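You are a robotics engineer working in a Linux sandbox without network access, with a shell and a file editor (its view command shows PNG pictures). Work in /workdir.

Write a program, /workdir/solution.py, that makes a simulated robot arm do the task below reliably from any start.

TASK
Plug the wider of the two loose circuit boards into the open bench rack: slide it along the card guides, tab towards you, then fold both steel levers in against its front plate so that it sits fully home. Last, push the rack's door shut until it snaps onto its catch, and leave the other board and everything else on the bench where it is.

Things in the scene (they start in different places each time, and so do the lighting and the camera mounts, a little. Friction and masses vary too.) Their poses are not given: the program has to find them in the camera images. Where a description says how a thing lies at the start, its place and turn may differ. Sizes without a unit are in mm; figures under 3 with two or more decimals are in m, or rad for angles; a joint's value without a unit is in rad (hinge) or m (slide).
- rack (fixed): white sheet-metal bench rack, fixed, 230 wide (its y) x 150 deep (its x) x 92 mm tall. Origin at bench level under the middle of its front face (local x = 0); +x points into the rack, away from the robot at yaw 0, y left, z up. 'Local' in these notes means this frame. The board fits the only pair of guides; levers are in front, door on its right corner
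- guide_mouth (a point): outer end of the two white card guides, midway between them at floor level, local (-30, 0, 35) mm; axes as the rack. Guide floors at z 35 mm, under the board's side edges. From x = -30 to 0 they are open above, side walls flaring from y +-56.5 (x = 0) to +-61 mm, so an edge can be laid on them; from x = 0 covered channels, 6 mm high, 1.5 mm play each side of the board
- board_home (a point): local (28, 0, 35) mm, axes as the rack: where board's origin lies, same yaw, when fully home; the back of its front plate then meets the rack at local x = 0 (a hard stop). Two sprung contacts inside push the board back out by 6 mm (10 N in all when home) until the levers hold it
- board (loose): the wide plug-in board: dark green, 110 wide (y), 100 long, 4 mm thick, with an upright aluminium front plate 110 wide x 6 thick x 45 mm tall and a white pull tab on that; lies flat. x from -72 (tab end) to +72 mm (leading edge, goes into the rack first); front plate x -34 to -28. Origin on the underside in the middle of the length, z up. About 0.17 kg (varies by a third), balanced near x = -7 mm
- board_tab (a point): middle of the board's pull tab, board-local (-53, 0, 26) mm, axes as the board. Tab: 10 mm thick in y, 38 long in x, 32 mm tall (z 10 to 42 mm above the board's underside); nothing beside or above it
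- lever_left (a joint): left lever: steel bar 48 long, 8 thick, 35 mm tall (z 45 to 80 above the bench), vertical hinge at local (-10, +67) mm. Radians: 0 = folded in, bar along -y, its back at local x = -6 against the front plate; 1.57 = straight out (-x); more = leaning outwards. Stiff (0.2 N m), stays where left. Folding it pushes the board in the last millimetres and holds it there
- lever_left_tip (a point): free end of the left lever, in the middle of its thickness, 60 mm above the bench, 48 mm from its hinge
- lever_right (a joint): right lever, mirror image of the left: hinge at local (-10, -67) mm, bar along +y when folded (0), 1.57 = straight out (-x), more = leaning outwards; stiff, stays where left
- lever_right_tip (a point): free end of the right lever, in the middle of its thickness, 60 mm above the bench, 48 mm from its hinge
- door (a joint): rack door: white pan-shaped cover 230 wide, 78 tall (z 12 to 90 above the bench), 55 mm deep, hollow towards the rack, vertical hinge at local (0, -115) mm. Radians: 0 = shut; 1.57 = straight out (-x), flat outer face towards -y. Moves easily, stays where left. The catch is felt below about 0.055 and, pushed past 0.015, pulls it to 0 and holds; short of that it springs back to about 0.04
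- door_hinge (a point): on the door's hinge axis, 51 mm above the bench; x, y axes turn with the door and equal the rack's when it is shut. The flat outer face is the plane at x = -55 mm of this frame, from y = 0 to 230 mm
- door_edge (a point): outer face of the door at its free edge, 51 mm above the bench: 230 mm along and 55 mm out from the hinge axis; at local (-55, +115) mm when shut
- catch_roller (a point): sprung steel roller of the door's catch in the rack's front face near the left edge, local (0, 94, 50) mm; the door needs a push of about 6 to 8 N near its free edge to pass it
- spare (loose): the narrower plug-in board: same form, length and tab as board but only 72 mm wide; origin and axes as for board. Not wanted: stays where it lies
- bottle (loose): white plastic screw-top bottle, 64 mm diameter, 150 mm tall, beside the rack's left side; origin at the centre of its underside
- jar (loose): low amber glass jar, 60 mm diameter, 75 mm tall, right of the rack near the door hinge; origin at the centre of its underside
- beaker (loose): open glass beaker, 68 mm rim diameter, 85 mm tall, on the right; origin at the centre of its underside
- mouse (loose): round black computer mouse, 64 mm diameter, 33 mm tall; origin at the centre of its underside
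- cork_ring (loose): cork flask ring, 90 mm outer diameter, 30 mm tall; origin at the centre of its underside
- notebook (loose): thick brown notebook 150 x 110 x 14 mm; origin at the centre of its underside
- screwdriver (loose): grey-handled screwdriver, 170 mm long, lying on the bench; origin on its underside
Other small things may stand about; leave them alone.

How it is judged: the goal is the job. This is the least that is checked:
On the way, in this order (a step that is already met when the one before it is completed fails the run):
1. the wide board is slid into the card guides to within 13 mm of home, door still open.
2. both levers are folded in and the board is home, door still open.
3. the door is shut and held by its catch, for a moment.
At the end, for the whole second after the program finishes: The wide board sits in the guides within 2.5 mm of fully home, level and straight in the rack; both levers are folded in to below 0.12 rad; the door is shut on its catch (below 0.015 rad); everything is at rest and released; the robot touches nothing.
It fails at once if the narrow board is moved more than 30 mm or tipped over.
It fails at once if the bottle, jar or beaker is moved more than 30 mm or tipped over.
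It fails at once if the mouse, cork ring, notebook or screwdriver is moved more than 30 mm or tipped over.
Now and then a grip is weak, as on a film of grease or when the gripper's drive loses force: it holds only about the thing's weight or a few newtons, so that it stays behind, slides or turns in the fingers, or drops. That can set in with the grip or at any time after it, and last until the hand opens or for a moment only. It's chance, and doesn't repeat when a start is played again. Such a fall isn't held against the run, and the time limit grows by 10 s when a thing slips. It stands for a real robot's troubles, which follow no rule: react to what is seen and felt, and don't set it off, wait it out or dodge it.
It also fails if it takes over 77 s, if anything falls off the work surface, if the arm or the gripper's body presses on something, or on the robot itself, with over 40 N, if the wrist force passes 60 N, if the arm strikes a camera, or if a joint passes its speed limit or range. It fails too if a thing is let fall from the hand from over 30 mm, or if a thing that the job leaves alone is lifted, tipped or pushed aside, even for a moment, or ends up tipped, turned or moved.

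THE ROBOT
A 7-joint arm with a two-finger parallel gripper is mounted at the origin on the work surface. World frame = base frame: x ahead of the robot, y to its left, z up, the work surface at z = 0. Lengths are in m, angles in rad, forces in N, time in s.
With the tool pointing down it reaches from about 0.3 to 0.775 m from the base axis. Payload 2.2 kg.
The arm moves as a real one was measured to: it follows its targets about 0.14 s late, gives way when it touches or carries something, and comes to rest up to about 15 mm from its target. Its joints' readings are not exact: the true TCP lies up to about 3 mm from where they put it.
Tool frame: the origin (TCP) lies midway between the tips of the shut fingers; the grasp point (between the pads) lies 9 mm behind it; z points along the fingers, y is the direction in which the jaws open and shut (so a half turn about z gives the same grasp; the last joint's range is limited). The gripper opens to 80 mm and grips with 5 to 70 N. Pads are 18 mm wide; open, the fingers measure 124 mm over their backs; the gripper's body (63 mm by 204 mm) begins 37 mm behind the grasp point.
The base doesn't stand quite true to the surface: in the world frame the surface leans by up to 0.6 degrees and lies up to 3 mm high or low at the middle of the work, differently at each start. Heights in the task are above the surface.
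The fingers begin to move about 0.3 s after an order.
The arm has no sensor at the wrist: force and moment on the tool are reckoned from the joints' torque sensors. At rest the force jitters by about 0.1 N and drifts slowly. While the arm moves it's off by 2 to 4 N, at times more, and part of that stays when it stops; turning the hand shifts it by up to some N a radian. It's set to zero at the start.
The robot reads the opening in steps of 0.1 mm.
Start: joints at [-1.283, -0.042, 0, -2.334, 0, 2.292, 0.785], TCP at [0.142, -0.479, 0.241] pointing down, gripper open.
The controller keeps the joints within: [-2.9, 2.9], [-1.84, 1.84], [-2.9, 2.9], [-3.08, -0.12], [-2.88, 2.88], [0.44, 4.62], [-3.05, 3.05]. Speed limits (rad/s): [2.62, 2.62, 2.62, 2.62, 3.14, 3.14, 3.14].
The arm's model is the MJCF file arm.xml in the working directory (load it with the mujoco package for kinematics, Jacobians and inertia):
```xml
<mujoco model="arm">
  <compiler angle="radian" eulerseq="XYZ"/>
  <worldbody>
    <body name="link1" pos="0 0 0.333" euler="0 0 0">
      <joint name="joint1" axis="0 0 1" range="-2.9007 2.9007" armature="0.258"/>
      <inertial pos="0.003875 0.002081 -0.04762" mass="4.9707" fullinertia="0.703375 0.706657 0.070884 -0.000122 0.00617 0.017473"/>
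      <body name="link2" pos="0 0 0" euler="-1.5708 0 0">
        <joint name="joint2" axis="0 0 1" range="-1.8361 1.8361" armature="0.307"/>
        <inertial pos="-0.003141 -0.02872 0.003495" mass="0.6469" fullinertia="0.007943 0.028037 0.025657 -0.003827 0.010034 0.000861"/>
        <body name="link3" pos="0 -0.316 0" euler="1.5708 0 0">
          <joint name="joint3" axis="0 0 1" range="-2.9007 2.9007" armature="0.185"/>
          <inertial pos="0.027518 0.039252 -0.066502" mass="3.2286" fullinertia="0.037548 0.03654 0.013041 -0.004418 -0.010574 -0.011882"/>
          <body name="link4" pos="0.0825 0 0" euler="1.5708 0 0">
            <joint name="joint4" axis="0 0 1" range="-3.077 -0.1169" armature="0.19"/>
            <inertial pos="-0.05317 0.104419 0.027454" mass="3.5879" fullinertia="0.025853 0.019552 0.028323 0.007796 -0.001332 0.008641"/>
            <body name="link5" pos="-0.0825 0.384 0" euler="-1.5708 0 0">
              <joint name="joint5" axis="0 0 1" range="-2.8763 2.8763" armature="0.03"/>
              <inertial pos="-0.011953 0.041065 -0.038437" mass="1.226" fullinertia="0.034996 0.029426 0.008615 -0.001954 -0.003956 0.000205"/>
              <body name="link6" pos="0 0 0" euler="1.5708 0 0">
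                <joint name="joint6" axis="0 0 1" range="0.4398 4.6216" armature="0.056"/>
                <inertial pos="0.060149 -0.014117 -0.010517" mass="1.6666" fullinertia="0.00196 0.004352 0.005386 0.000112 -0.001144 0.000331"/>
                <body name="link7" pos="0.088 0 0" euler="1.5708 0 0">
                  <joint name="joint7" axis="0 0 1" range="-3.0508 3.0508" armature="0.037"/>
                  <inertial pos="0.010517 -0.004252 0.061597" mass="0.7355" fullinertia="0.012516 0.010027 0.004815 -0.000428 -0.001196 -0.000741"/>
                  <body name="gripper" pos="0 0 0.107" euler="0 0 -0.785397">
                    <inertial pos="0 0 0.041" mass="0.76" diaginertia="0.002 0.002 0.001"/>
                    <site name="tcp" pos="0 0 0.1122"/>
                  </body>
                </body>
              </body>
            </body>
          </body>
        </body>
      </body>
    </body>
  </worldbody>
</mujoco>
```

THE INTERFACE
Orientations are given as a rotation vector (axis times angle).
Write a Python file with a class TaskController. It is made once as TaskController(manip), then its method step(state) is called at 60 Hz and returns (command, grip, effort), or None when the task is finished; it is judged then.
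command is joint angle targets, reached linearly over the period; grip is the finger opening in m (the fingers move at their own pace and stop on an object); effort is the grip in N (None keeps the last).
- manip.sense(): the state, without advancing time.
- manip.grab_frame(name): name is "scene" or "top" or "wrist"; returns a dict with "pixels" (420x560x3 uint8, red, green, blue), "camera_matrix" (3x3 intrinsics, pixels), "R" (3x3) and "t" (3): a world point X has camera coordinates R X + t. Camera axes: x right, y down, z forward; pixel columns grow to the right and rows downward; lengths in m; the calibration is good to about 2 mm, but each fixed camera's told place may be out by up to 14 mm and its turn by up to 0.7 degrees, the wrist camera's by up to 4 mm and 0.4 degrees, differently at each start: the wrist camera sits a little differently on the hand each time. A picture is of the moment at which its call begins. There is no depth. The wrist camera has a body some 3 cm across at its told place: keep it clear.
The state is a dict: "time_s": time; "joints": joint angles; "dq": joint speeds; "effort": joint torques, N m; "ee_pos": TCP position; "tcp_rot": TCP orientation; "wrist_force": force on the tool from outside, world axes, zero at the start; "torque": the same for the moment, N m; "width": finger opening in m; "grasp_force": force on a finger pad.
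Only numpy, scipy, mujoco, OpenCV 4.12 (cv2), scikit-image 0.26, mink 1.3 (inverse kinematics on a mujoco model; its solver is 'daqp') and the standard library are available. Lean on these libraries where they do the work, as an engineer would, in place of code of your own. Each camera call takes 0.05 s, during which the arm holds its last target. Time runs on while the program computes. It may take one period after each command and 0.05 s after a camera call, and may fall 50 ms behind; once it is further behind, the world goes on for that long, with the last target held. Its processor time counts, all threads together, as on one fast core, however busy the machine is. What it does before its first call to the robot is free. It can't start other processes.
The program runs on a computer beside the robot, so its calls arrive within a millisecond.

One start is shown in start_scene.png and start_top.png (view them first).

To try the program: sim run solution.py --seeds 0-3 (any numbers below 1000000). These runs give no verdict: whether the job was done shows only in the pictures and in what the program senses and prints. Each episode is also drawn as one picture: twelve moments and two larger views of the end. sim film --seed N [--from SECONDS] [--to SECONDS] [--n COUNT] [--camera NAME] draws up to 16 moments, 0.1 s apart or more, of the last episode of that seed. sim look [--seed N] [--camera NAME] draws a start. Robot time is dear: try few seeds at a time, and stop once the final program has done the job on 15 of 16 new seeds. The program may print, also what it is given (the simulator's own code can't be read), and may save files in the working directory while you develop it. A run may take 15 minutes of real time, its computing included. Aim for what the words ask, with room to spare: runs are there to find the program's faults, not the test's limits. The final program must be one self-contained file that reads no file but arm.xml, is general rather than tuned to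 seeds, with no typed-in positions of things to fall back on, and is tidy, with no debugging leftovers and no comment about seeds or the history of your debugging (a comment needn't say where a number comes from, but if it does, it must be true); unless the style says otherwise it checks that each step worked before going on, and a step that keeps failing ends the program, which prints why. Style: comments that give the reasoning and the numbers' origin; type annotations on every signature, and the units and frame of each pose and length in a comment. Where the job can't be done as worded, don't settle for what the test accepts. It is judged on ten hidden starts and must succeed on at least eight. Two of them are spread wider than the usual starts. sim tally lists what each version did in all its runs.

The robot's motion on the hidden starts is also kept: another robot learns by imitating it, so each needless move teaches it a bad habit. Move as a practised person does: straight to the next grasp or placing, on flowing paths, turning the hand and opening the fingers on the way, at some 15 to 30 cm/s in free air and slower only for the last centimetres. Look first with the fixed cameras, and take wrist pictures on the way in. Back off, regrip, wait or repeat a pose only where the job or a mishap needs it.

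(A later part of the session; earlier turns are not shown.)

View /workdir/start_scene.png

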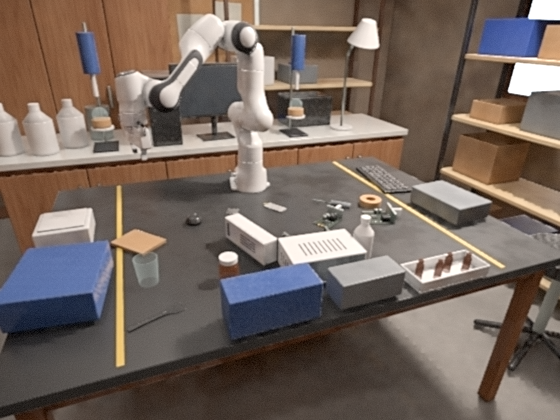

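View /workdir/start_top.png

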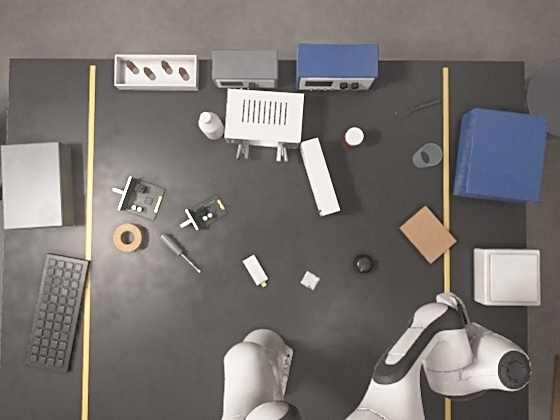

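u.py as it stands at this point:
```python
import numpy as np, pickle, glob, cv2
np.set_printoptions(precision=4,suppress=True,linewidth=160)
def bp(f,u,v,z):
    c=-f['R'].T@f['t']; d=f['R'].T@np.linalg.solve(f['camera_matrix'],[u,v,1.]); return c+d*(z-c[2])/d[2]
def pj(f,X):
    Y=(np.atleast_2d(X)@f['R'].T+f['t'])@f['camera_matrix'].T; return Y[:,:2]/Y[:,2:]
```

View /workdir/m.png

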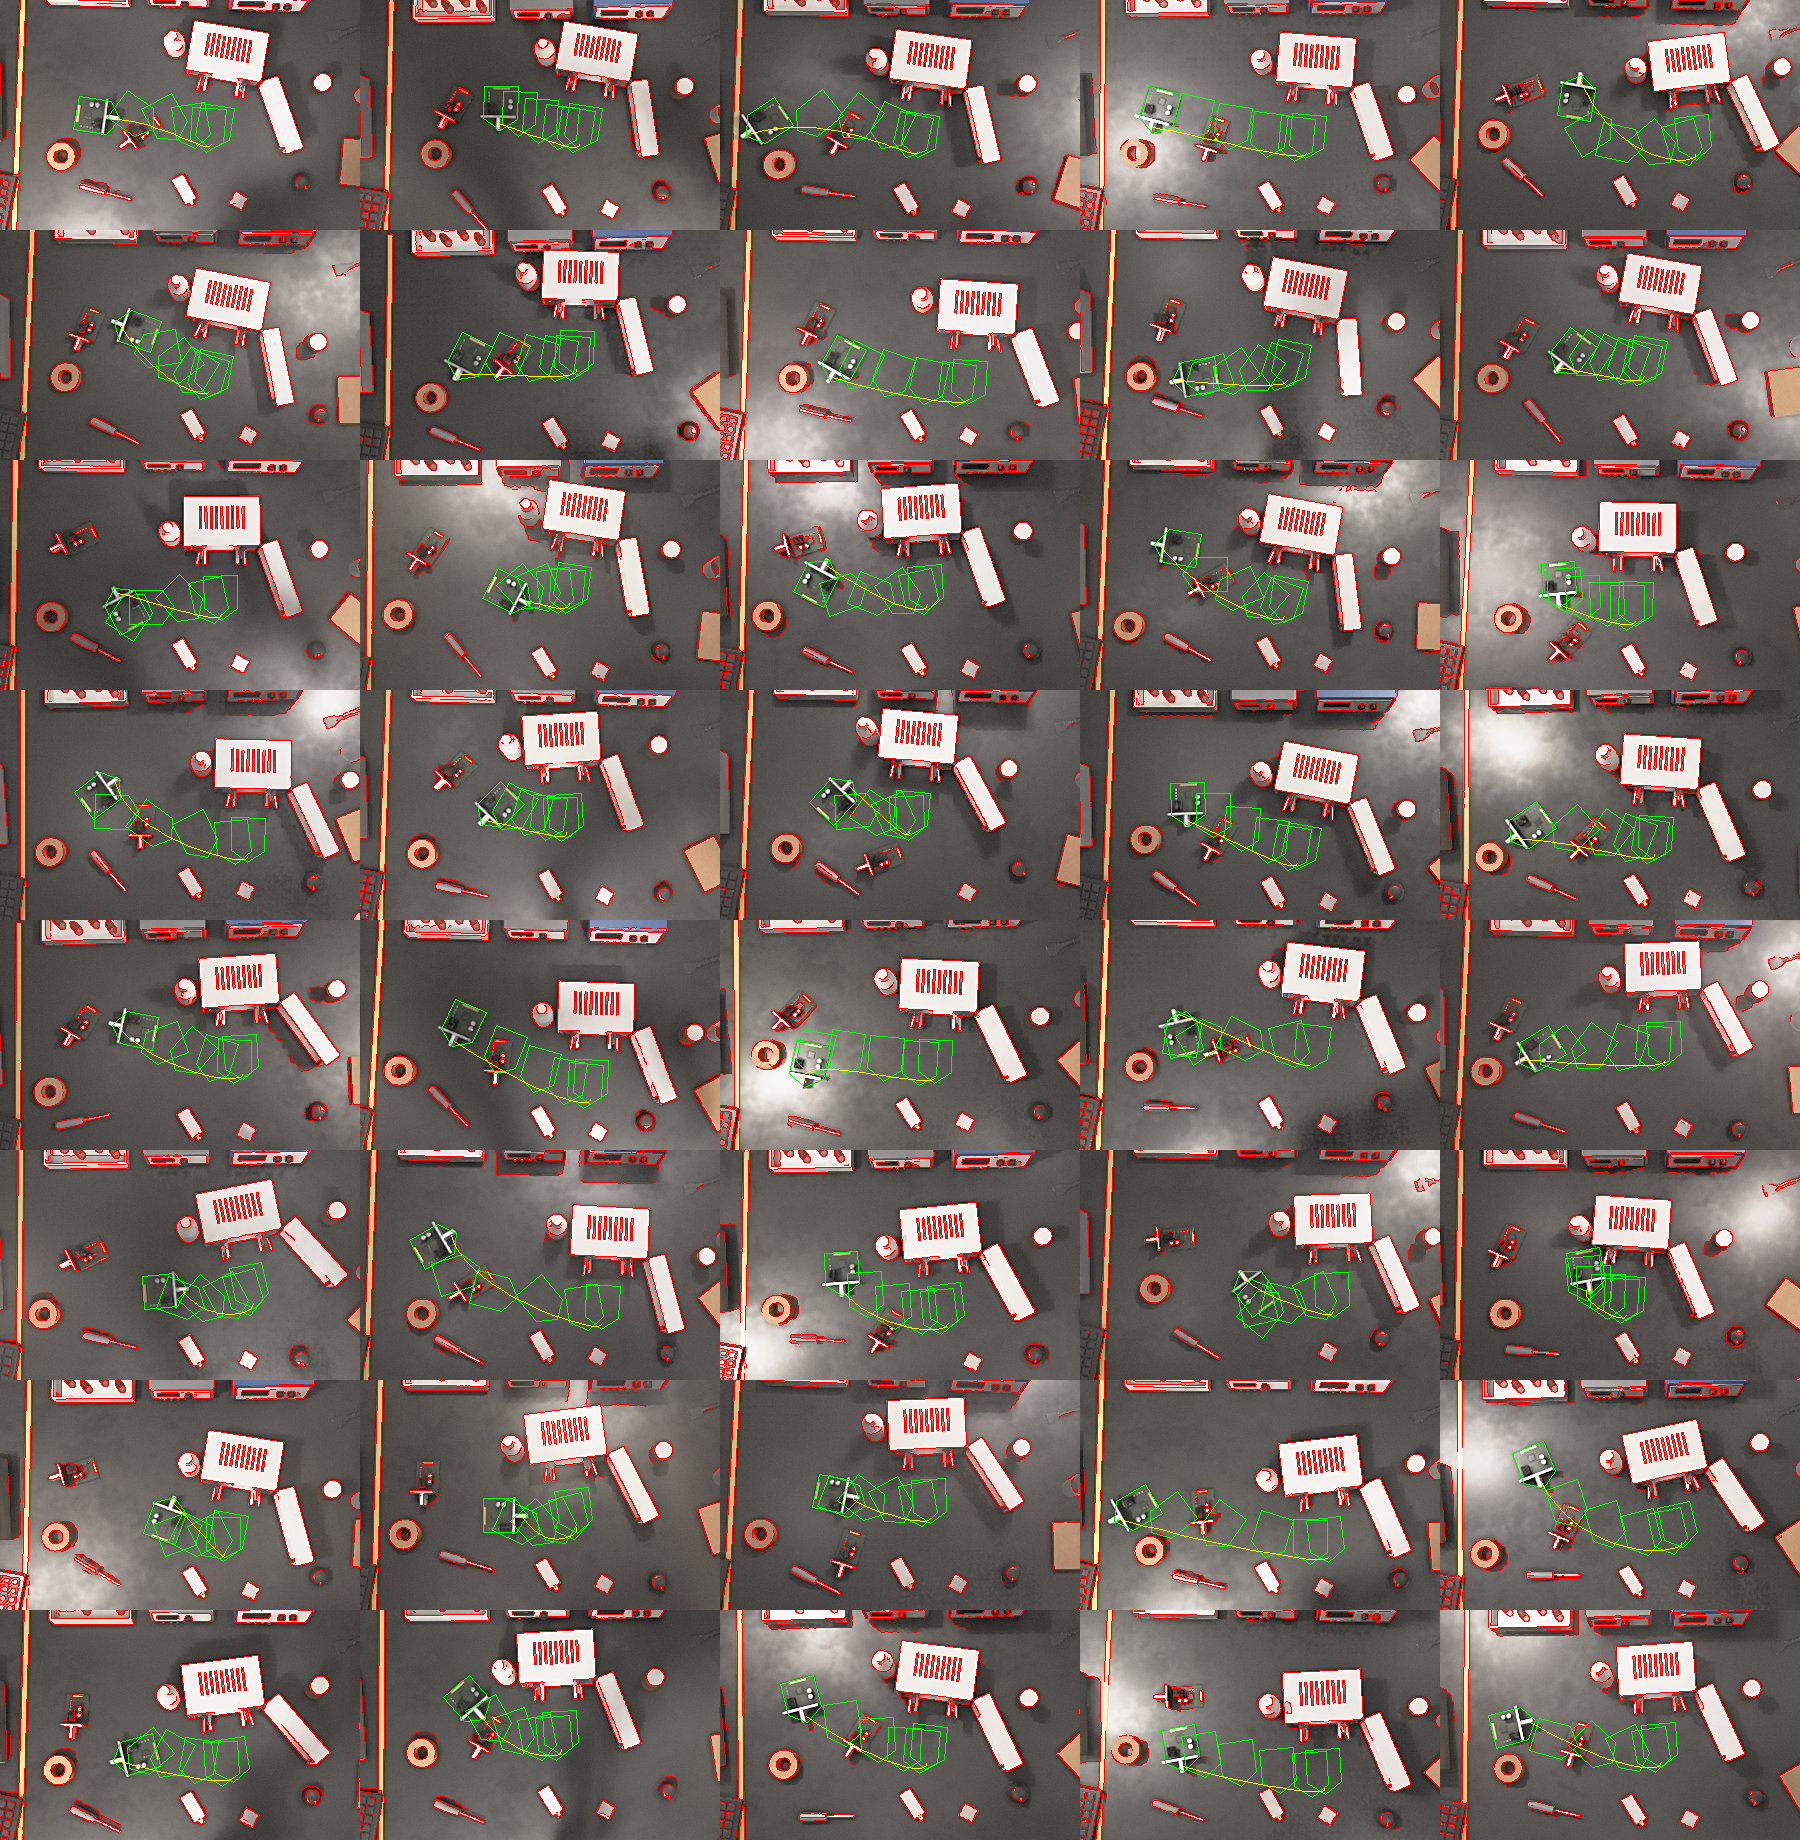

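```bash
cd /workdir; for s in 39 38 32 15; do sim run dev.py --seeds $s > log_$s.txt & done; wait; for s in 39 38 32 15; do cat log_$s.txt; done
```

```text
seed 39: ran (22.12 s, 0.14 s of it while the program computed)
  peaks (forces smoothed over 0.04 s; joint_speed as a share of its limit): {'wrist_N': 25.04, 'joint_speed': 0.27}
  printed:
    #cam [([-1.6, 3.4, -0.5], 0.94), ([-1.6, 3.4, -0.5], 0.91), ([-1.5, 3.4, -0.3], 0.89), ([-1.5, 3.4, -0.3], 0.88), ([-1.4, 3.5, -0.3], 0.94)]
    #rack [ 0.5698  0.01    0.0026 -0.077  -0.0006  0.005 ] 0.90 [-0.0031  0.0017  0.0026 -0.0031 -0.0006  0.005 ]
    #lever seen 1.72 0.64
    #lever seen 1.62 0.73
    #board 3.34 [ 0.5003  0.1505  0.0027  0.1815 -0.0035  0.0026] 0.85
    #grasp 0.028078381524532715 [-0.054  0.     0.021  0.     0.     0.   ] 0.0
    #board 3.51 [ 0.5004  0.1508  0.0027  0.1812 -0.004   0.0042] 0.87
    #board 3.67 [ 0.5004  0.1508  0.0025  0.1813 -0.0038  0.0061] 0.95
    #board 3.84 [ 0.5003  0.1511  0.0024  0.1816 -0.0063  0.0075] 0.95
    #board 4.01 [ 0.5003  0.1511  0.0025  0.1812 -0.0064  0.0064] 0.90
    #held 4.86 [ 0.0542  0.0003 -0.0207 -0.0014  0.0027  0.007 ] 0.79 0.00969 60
    #carry (0.115, array([0. , 0.1, 0. ]), np.float64(0.02221303533396167), np.float64(0.047619047619047616), np.float64(2.9962436581116823))
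    #held 4.97 [ 0.0541  0.0003 -0.0207 -0.0014  0.0031  0.0084] 0.77 0.00969 60
    #held 5.17 [ 0.0541  0.0003 -0.021  -0.0014  0.0048  0.0096] 0.78 0.00969 60
    #held 5.38 [ 0.0525  0.0002 -0.0232 -0.0011  0.0459  0.0095] 0.76 0.00969 60
    #held 5.58 [ 0.0526  0.0002 -0.0231  0.0004  0.045   0.0063] 0.74 0.00969 60
    #held 5.78 [ 0.0526  0.0003 -0.0229 -0.0004  0.0459  0.0076] 0.69 0.00969 60
    #held 5.97 [ 0.0526  0.0003 -0.0229  0.0003  0.0459  0.0058] 0.70 0.00969 60
    #held 6.17 [ 0.0527  0.0003 -0.0231  0.0002  0.0404  0.009 ] 0.72 0.00969 60
    #held 6.38 [ 0.0527  0.0003 -0.0229  0.0005  0.044   0.0065] 0.65 0.00969 60
    #held 6.58 [ 0.0527  0.0003 -0.023  -0.0001  0.0428  0.0074] 0.74 0.00969 60
    #held 6.64 [ 0.0527  0.0002 -0.023   0.0011  0.042   0.0063] 0.69 0.00969 60
    #held 6.84 [ 0.0527  0.0002 -0.023   0.0013  0.0428  0.0068] 0.69 0.00969 60
    #held 7.04 [ 0.0528  0.0003 -0.023   0.0015  0.0402  0.0059] 0.76 0.00969 60
    #held 7.14 [ 0.0527  0.0003 -0.023   0.0004  0.0411  0.0069] 0.71 0.00969 60
    #held 7.34 [ 0.0527  0.0003 -0.0231  0.0001  0.0398  0.0086] 0.71 0.00969 60
    #held 7.54 [ 0.0527  0.0003 -0.0231 -0.0002  0.0407  0.0092] 0.75 0.00969 60
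    #in [ 0.0193  0.0006  0.0345 -0.0016 -0.0038  0.0005] 0.4301279761331356
    #out 7.5 0.29
    #lever start 0.0 -0.1 0.0053720018251705 0.015926359436445957
    #lever end 0.6 16.2
    #lever start 0.0 0.0 0.039687388715412886 0.039687388715412886
    #lever end 0.3 14.6
    #door -0.6 -0.001 0.83
    Done at 20.8 s: board home, levers folded, door on its catch.
    data/r_0.570_0.010.pkl
seed 39 drawn, picture: /workdir/pics/film_6_39.png
1 run
seed 38: ran (23.41 s, 0.28 s of it while the program computed)
  peaks (forces smoothed over 0.04 s; joint_speed as a share of its limit): {'wrist_N': 23.43, 'joint_speed': 0.55}
  printed:
    #cam [([1.8, 2.3, -2.0], 0.94), ([2.0, 2.4, -1.9], 0.83), ([1.9, 2.4, -1.8], 0.62), ([1.5, 2.3, -2.3], 0.58), ([1.8, 2.3, -2.1], 0.48)]
    #rack [ 0.5575 -0.1557  0.0031  0.0527  0.0008 -0.0053] 0.65 [-0.0104 -0.012   0.0031  0.0008  0.0008 -0.0053]
    #lever seen 1.73 0.52
    #lever seen 1.80 0.81
    #board 3.39 [ 0.4201  0.0912 -0.0018 -2.5028 -0.0007  0.0026] 0.91
    #grasp 0.05936748123330965 [-0.054  0.     0.021  0.     0.     0.   ] 0.0
    #board 3.56 [ 0.42    0.0914 -0.0017 -2.5043  0.0004  0.005 ] 0.91
    #board 3.73 [ 0.4199  0.0914 -0.0015 -2.5042  0.0014  0.0063] 0.90
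    #board 3.89 [ 0.4198  0.0913 -0.0013 -2.5044  0.0026  0.0057] 0.86
    #board 4.08 [ 0.4196  0.0915 -0.0014 -2.5039  0.0011  0.0066] 0.82
    #board 4.26 [ 0.4194  0.0916 -0.0012 -2.503   0.0005  0.0054] 0.74
    #board 4.44 [ 0.4193  0.0917 -0.0011 -2.5039  0.0026  0.007 ] 0.75
    #held 5.14 [ 0.0534 -0.     -0.0214 -0.005   0.0034  0.0004] 0.62 0.00969 60
    #carry (0.065, array([0. , 0.1, 0. ]), np.float64(0.019652076175637353), np.float64(0.0), np.float64(3.8368155899509877))
    #held 5.22 [ 0.0535 -0.     -0.0214 -0.0044  0.0029 -0.0003] 0.60 0.00969 60
    #held 5.42 [ 0.0535 -0.0002 -0.0213 -0.0028  0.0024 -0.0067] 0.63 0.00969 60
    #held 5.62 [ 0.0534 -0.     -0.0213 -0.0042  0.0039 -0.0023] 0.56 0.00969 60
    #held 5.83 [ 0.0533 -0.     -0.0215 -0.0047  0.0055 -0.0009] 0.61 0.00969 60
    #held 6.03 [ 0.0534 -0.     -0.0215 -0.0055  0.0049  0.0007] 0.61 0.00969 60
    #held 6.22 [ 0.0534 -0.     -0.0214 -0.0061  0.0024 -0.0013] 0.70 0.00969 60
    #held 6.42 [ 0.0535 -0.0001 -0.0214 -0.0038 -0.0036 -0.0038] 0.72 0.00969 60
    #held 6.62 [ 0.0535 -0.0002 -0.0215 -0.0018 -0.0079 -0.0012] 0.72 0.00969 60
    #held 6.83 [ 0.0535 -0.0002 -0.0214 -0.0006 -0.0042 -0.0025] 0.72 0.00969 60
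    #held 7.03 [ 0.0534 -0.0001 -0.0214 -0.0019 -0.0016 -0.002 ] 0.66 0.00969 60
    #held 7.22 [ 0.0534 -0.0001 -0.0216 -0.0037 -0.0016  0.0002] 0.66 0.00969 60
    #held 7.42 [ 0.0532 -0.0001 -0.0213 -0.0059  0.0013 -0.0026] 0.63 0.00969 60
    #held 7.62 [ 0.0533 -0.0002 -0.0215 -0.004  -0.0021  0.0003] 0.70 0.00969 60
    #held 7.83 [ 0.0533 -0.0001 -0.0214 -0.0043  0.0027  0.0009] 0.71 0.00969 60
    #held 7.91 [ 0.0533 -0.0002 -0.0214 -0.004  -0.0018  0.0011] 0.53 0.00969 60
    #held 8.11 [ 0.0533 -0.0002 -0.0213 -0.0051  0.0016 -0.001 ] 0.62 0.00969 60
    #held 8.31 [ 0.0533 -0.0002 -0.0213 -0.0041  0.0013 -0.0019] 0.64 0.00969 60
    #held 8.43 [ 0.0534 -0.0002 -0.0214 -0.0038  0.0007  0.0005] 0.65 0.00969 60
    #held 8.62 [ 0.0534 -0.0002 -0.0214 -0.0031  0.0002 -0.0006] 0.61 0.00969 60
    #held 8.82 [ 0.0533 -0.0002 -0.0214 -0.0042  0.0001  0.0011] 0.58 0.00969 60
    #in [ 0.0194 -0.0001  0.0339  0.0065 -0.0001 -0.0053] -0.5652830049670491
    #out 5.8 0.26
    #lever start 0.0 0.0 0.016680563298268652 0.016680563298268652
    #lever end 0.5 13.7
    #lever start 0.0 0.0 0.012822602952247686 0.012822602952247686
    #lever end -0.2 15.0
    #door -0.8 -0.002 0.34
    Done at 22.1 s: board home, levers folded, door on its catch.
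    data/r_0.557_-0.156.pkl
seed 38 drawn, picture: /workdir/pics/film_9_38.png
1 run
seed 32: ran (24.07 s, 0.18 s of it while the program computed)
  peaks (forces smoothed over 0.04 s; joint_speed as a share of its limit): {'wrist_N': 25.23, 'joint_speed': 0.27}
  printed:
    #cam [([-0.2, 1.3, -2.1], 0.8), ([-0.2, 1.3, -2.1], 0.77), ([-0.2, 1.3, -2.1], 0.83), ([-0.3, 1.3, -2.0], 0.92), ([-0.3, 1.3, -2.0], 0.91)]
    #rack [ 0.5692 -0.067   0.0019 -0.077   0.0007  0.006 ] 0.60 [-0.0005 -0.018   0.0019 -0.0016  0.0007  0.006 ]
    #lever seen 1.80 0.26
    #lever seen 1.64 0.60
    #board 3.85 [ 0.4159  0.3406  0.0035 -0.2218  0.0039 -0.0018] 0.45
    #board 4.02 [ 0.4157  0.341   0.0022 -0.2276  0.0105  0.0007] 0.37
    #board 4.20 [ 0.4155  0.3408  0.0025 -0.2393  0.0072 -0.0051] 0.27
    #board 4.38 [ 0.4145  0.3416  0.0023 -0.2367  0.002  -0.0057] 0.31
    #board 4.57 [ 0.4155  0.3391  0.0013 -0.2221  0.0001  0.0029] 0.85
    #grasp 0.08210966719706397 [-0.054  0.     0.021  0.     0.     0.   ] 0.0
    #board 4.73 [ 0.4163  0.3377  0.0014 -0.2208 -0.0027  0.0034] 0.89
    #board 4.90 [ 0.4161  0.3373  0.0006 -0.2189 -0.0004  0.0022] 0.76
    #board 5.08 [ 0.4158  0.3386 -0.0002 -0.2214  0.0054  0.0027] 0.90
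    #board 5.27 [ 0.4156  0.3386  0.0001 -0.2222  0.0156  0.0007] 0.67
    #held 6.12 [ 0.054   0.0001 -0.0195 -0.0106 -0.0022  0.0015] 0.57 0.00969 60
    #carry (0.065, array([0.1, 0.1, 0. ]), np.float64(0.028313859953037913), np.float64(0.09523809523809523), np.float64(3.5723602531439265))
    #held 6.20 [ 0.0541  0.0001 -0.0194 -0.0103 -0.0105  0.0052] 0.57 0.00969 60
    #held 6.40 [ 0.0541 -0.0001 -0.0196 -0.0063 -0.0164 -0.0004] 0.62 0.00969 60
    #held 6.60 [ 0.0541 -0.0001 -0.0196 -0.0068 -0.0149  0.0003] 0.59 0.00969 60
    #held 6.80 [ 0.0541 -0.0001 -0.0196 -0.0059 -0.0149 -0.0033] 0.61 0.00969 60
    #held 7.00 [ 0.0541 -0.     -0.0197 -0.0078 -0.0148  0.0036] 0.59 0.00969 60
    #held 7.20 [ 0.054  -0.     -0.0196 -0.008  -0.0121  0.0022] 0.59 0.00969 60
    #held 7.40 [ 0.0541 -0.0001 -0.0195 -0.0072 -0.0112 -0.0012] 0.64 0.00969 60
    #held 7.60 [ 0.0541 -0.0001 -0.0196 -0.0064 -0.0148 -0.0015] 0.65 0.00969 60
    #held 7.80 [ 0.0541 -0.0001 -0.0196 -0.0064 -0.0112 -0.0012] 0.62 0.00969 60
    #held 8.00 [ 0.0541 -0.0001 -0.0196 -0.006  -0.013  -0.0017] 0.62 0.00969 60
    #held 8.20 [ 0.0541 -0.0001 -0.0195 -0.0063 -0.0135 -0.0024] 0.68 0.00969 60
    #held 8.40 [ 0.0542 -0.     -0.0195 -0.005  -0.0136 -0.0028] 0.61 0.00969 60
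    #held 8.52 [ 0.0542 -0.     -0.0195 -0.0051 -0.0147 -0.0027] 0.67 0.00969 60
    #held 8.72 [ 0.0542 -0.0001 -0.0195 -0.005  -0.0156 -0.0049] 0.62 0.00969 60
    #held 8.92 [ 0.0542 -0.     -0.0195 -0.0043 -0.0156 -0.0037] 0.64 0.00969 60
    #held 9.05 [ 0.0542 -0.     -0.0195 -0.0044 -0.016  -0.0041] 0.62 0.00969 60
    #held 9.25 [ 0.0542 -0.0001 -0.0195 -0.0044 -0.0164 -0.0033] 0.62 0.00969 60
    #held 9.45 [ 0.0542 -0.     -0.0195 -0.0047 -0.0145 -0.0038] 0.63 0.00969 60
    #in [ 0.019  -0.0028  0.036  -0.0008 -0.0039  0.0003] -0.07800589045029266
    #out 2.9 0.69
    #lever start 0.0 0.0 0.021257886845897238 0.021257886845897238
    #lever end 1.4 15.2
    #lever start 0.0 0.0 0.039313596103066284 0.039313596103066284
    #lever end 0.6 13.0
    #door 0.6 0.007 0.44
    Done at 22.7 s: board home, levers folded, door on its catch.
    data/r_0.569_-0.067.pkl
seed 32 drawn, picture: /workdir/pics/film_8_32.png
1 run
seed 15: ran (22.9 s, 0.18 s of it while the program computed)
  peaks (forces smoothed over 0.04 s; joint_speed as a share of its limit): {'wrist_N': 24.08, 'joint_speed': 0.5}
  printed:
    #cam [([-1.0, -1.9, -2.9], 0.86), ([-0.9, -1.9, -3.0], 0.92), ([-1.0, -1.9, -2.9], 0.88), ([-1.0, -1.9, -2.9], 0.89), ([-1.0, -1.9, -2.9], 0.88)]
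    #rack [ 0.5706 -0.0624  0.0006 -0.1834  0.0113  0.0086] 0.58 [-0.0011 -0.0036  0.0006 -0.0016  0.0113  0.0086]
    #lever seen 1.74 0.17
    #lever seen 1.62 0.36
    #board 3.43 [ 0.5611  0.2199 -0.0019 -1.8893  0.0004  0.0016] 0.55
    #grasp 0.03447728025740585 [-0.054  0.     0.021  0.     0.     0.   ] -0.439024377360718
    #board 3.60 [ 0.5611  0.2197 -0.0011 -1.8915  0.003   0.0022] 0.53
    #board 3.77 [ 0.5617  0.2213 -0.0001 -1.8929  0.0029  0.0074] 0.55
    #board 3.93 [ 0.5612  0.2187 -0.0005 -1.8916  0.0064  0.0098] 0.46
    #board 4.10 [ 0.5611  0.2172 -0.0028 -1.8928  0.0105  0.0059] 0.88
    #board 4.27 [ 0.5608  0.2172 -0.0022 -1.8945  0.0183  0.0068] 0.73
    #board 4.45 [ 0.5606  0.2172 -0.0021 -1.8965  0.0396  0.0025] 0.68
    #held 5.22 [ 0.0541  0.0001 -0.0189 -0.0036 -0.0224  0.003 ] 0.62 0.00969 60
    #carry (0.065, array([-0.1,  0. ,  0.5]), np.float64(0.019825166521747182), np.float64(0.0), np.float64(3.2391719616087813))
    #held 5.30 [ 0.0542  0.     -0.0188 -0.0023 -0.0243  0.0009] 0.65 0.00969 60
    #held 5.50 [ 0.0539  0.0001 -0.0188 -0.0038 -0.0193 -0.0009] 0.67 0.00969 60
    #held 5.70 [ 0.054   0.0001 -0.0188 -0.003  -0.019  -0.0007] 0.72 0.00969 60
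    #held 5.90 [ 0.0541  0.     -0.0189 -0.0022 -0.023   0.0006] 0.72 0.00969 60
    #held 6.10 [ 0.054   0.0001 -0.0188 -0.0031 -0.0186 -0.0006] 0.73 0.00969 60
    #held 6.30 [ 0.0541 -0.     -0.0189 -0.0013 -0.0222  0.0007] 0.71 0.00969 60
    #held 6.50 [ 0.0542 -0.     -0.0189  0.0001 -0.0225 -0.0006] 0.66 0.00969 60
    #held 6.70 [ 0.0542 -0.0001 -0.0189  0.0005 -0.0278 -0.0004] 0.58 0.00969 60
    #held 6.90 [ 0.0542 -0.0001 -0.0189  0.     -0.0307  0.0015] 0.63 0.00969 60
    #held 7.10 [ 0.0541 -0.0001 -0.0188 -0.0008 -0.0274  0.0025] 0.72 0.00969 60
    #held 7.30 [ 0.0541 -0.     -0.019  -0.0009 -0.0302  0.0058] 0.67 0.00969 60
    #held 7.47 [ 0.0539 -0.     -0.0187 -0.0028 -0.0252  0.001 ] 0.55 0.00969 60
    #held 7.67 [ 0.054  -0.0001 -0.0186 -0.0016 -0.029  -0.0005] 0.63 0.00969 60
    #held 7.87 [ 0.054  -0.     -0.0186 -0.0011 -0.0263 -0.0017] 0.63 0.00969 60
    #held 8.00 [ 0.0539 -0.     -0.0186 -0.0018 -0.0301 -0.0002] 0.59 0.00969 60
    #held 8.20 [ 0.054  -0.     -0.0186 -0.0012 -0.0293 -0.0004] 0.60 0.00969 60
    #held 8.40 [ 0.0539  0.     -0.0187 -0.0021 -0.0269  0.0018] 0.57 0.00969 60
    #in [ 0.0197 -0.0013  0.0331 -0.0134 -0.0005 -0.0004] 3.772565274310394
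    #out 0.4 0.17
    #lever start 0.0 0.0 0.022645356974455803 0.022645356974455803
    #lever end 1.2 18.1
    #lever start 0.0 0.0 0.03370661881264625 0.03370661881264625
    #lever end 0.8 16.1
    #door 0.1 -0.001 0.56
    Done at 21.6 s: board home, levers folded, door on its catch.
    data/r_0.571_-0.062.pkl
seed 15 drawn, picture: /workdir/pics/film_7_15.png
1 run
```

```bash
cd /workdir; cat > sh2.py <<'E'
from u import *
from vis import *
import sys
def hand(st):
    T=np.eye(4);T[:3,:3]=Rotation.from_rotvec(st['tcp_rot']).as_matrix();T[:3,3]=st['ee_pos'];return T@FLIP
def load(p): return pickle.load(open(glob.glob('data/r_'+p+'*')[0],'rb'))
def view(f,inf): return View(f).moved(transform(hand(f['st'])[:3,:3]@inf['shift']))
def draw(im,v,e,c=(0,0,255),s=1.25):
    for p in v.project(e.points): cv2.circle(im,(int((p[0]+.5)*s),int((p[1]+.5)*s)),1,c,-1)
def sheet(o,n=3):
    while len(o)%n:o.append(o[0]*0)
    cv2.imwrite('m.png',np.vstack([np.hstack(o[i:i+n]) for i in range(0,len(o),n)]))
if __name__=='__main__':
  o=[]
  for a in sys.argv[1:]:
    p,idx=a.split(':');log,fr,inf=load(p);T=transform(inf['rack'])
    for i in map(int,idx.split(',')):
        f=fr[i];v=view(f,inf);im=cv2.resize(f['pixels'][:,:,::-1],None,fx=1.25,fy=1.25,interpolation=cv2.INTER_CUBIC)
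        draw(im,v,RACK.moved(T))
        cv2.putText(im,'%s %d %.2f'%(p,i,f['st']['time_s']),(5,515),0,.6,(0,255,0),2);o.append(im)
  sheet(o)
E
python sh2.py 0.569:4,6,9,13,-2,-1 0.571:4,6,9,12,-2,-1 0.557:4,-2,-1
```

View /workdir/m.png

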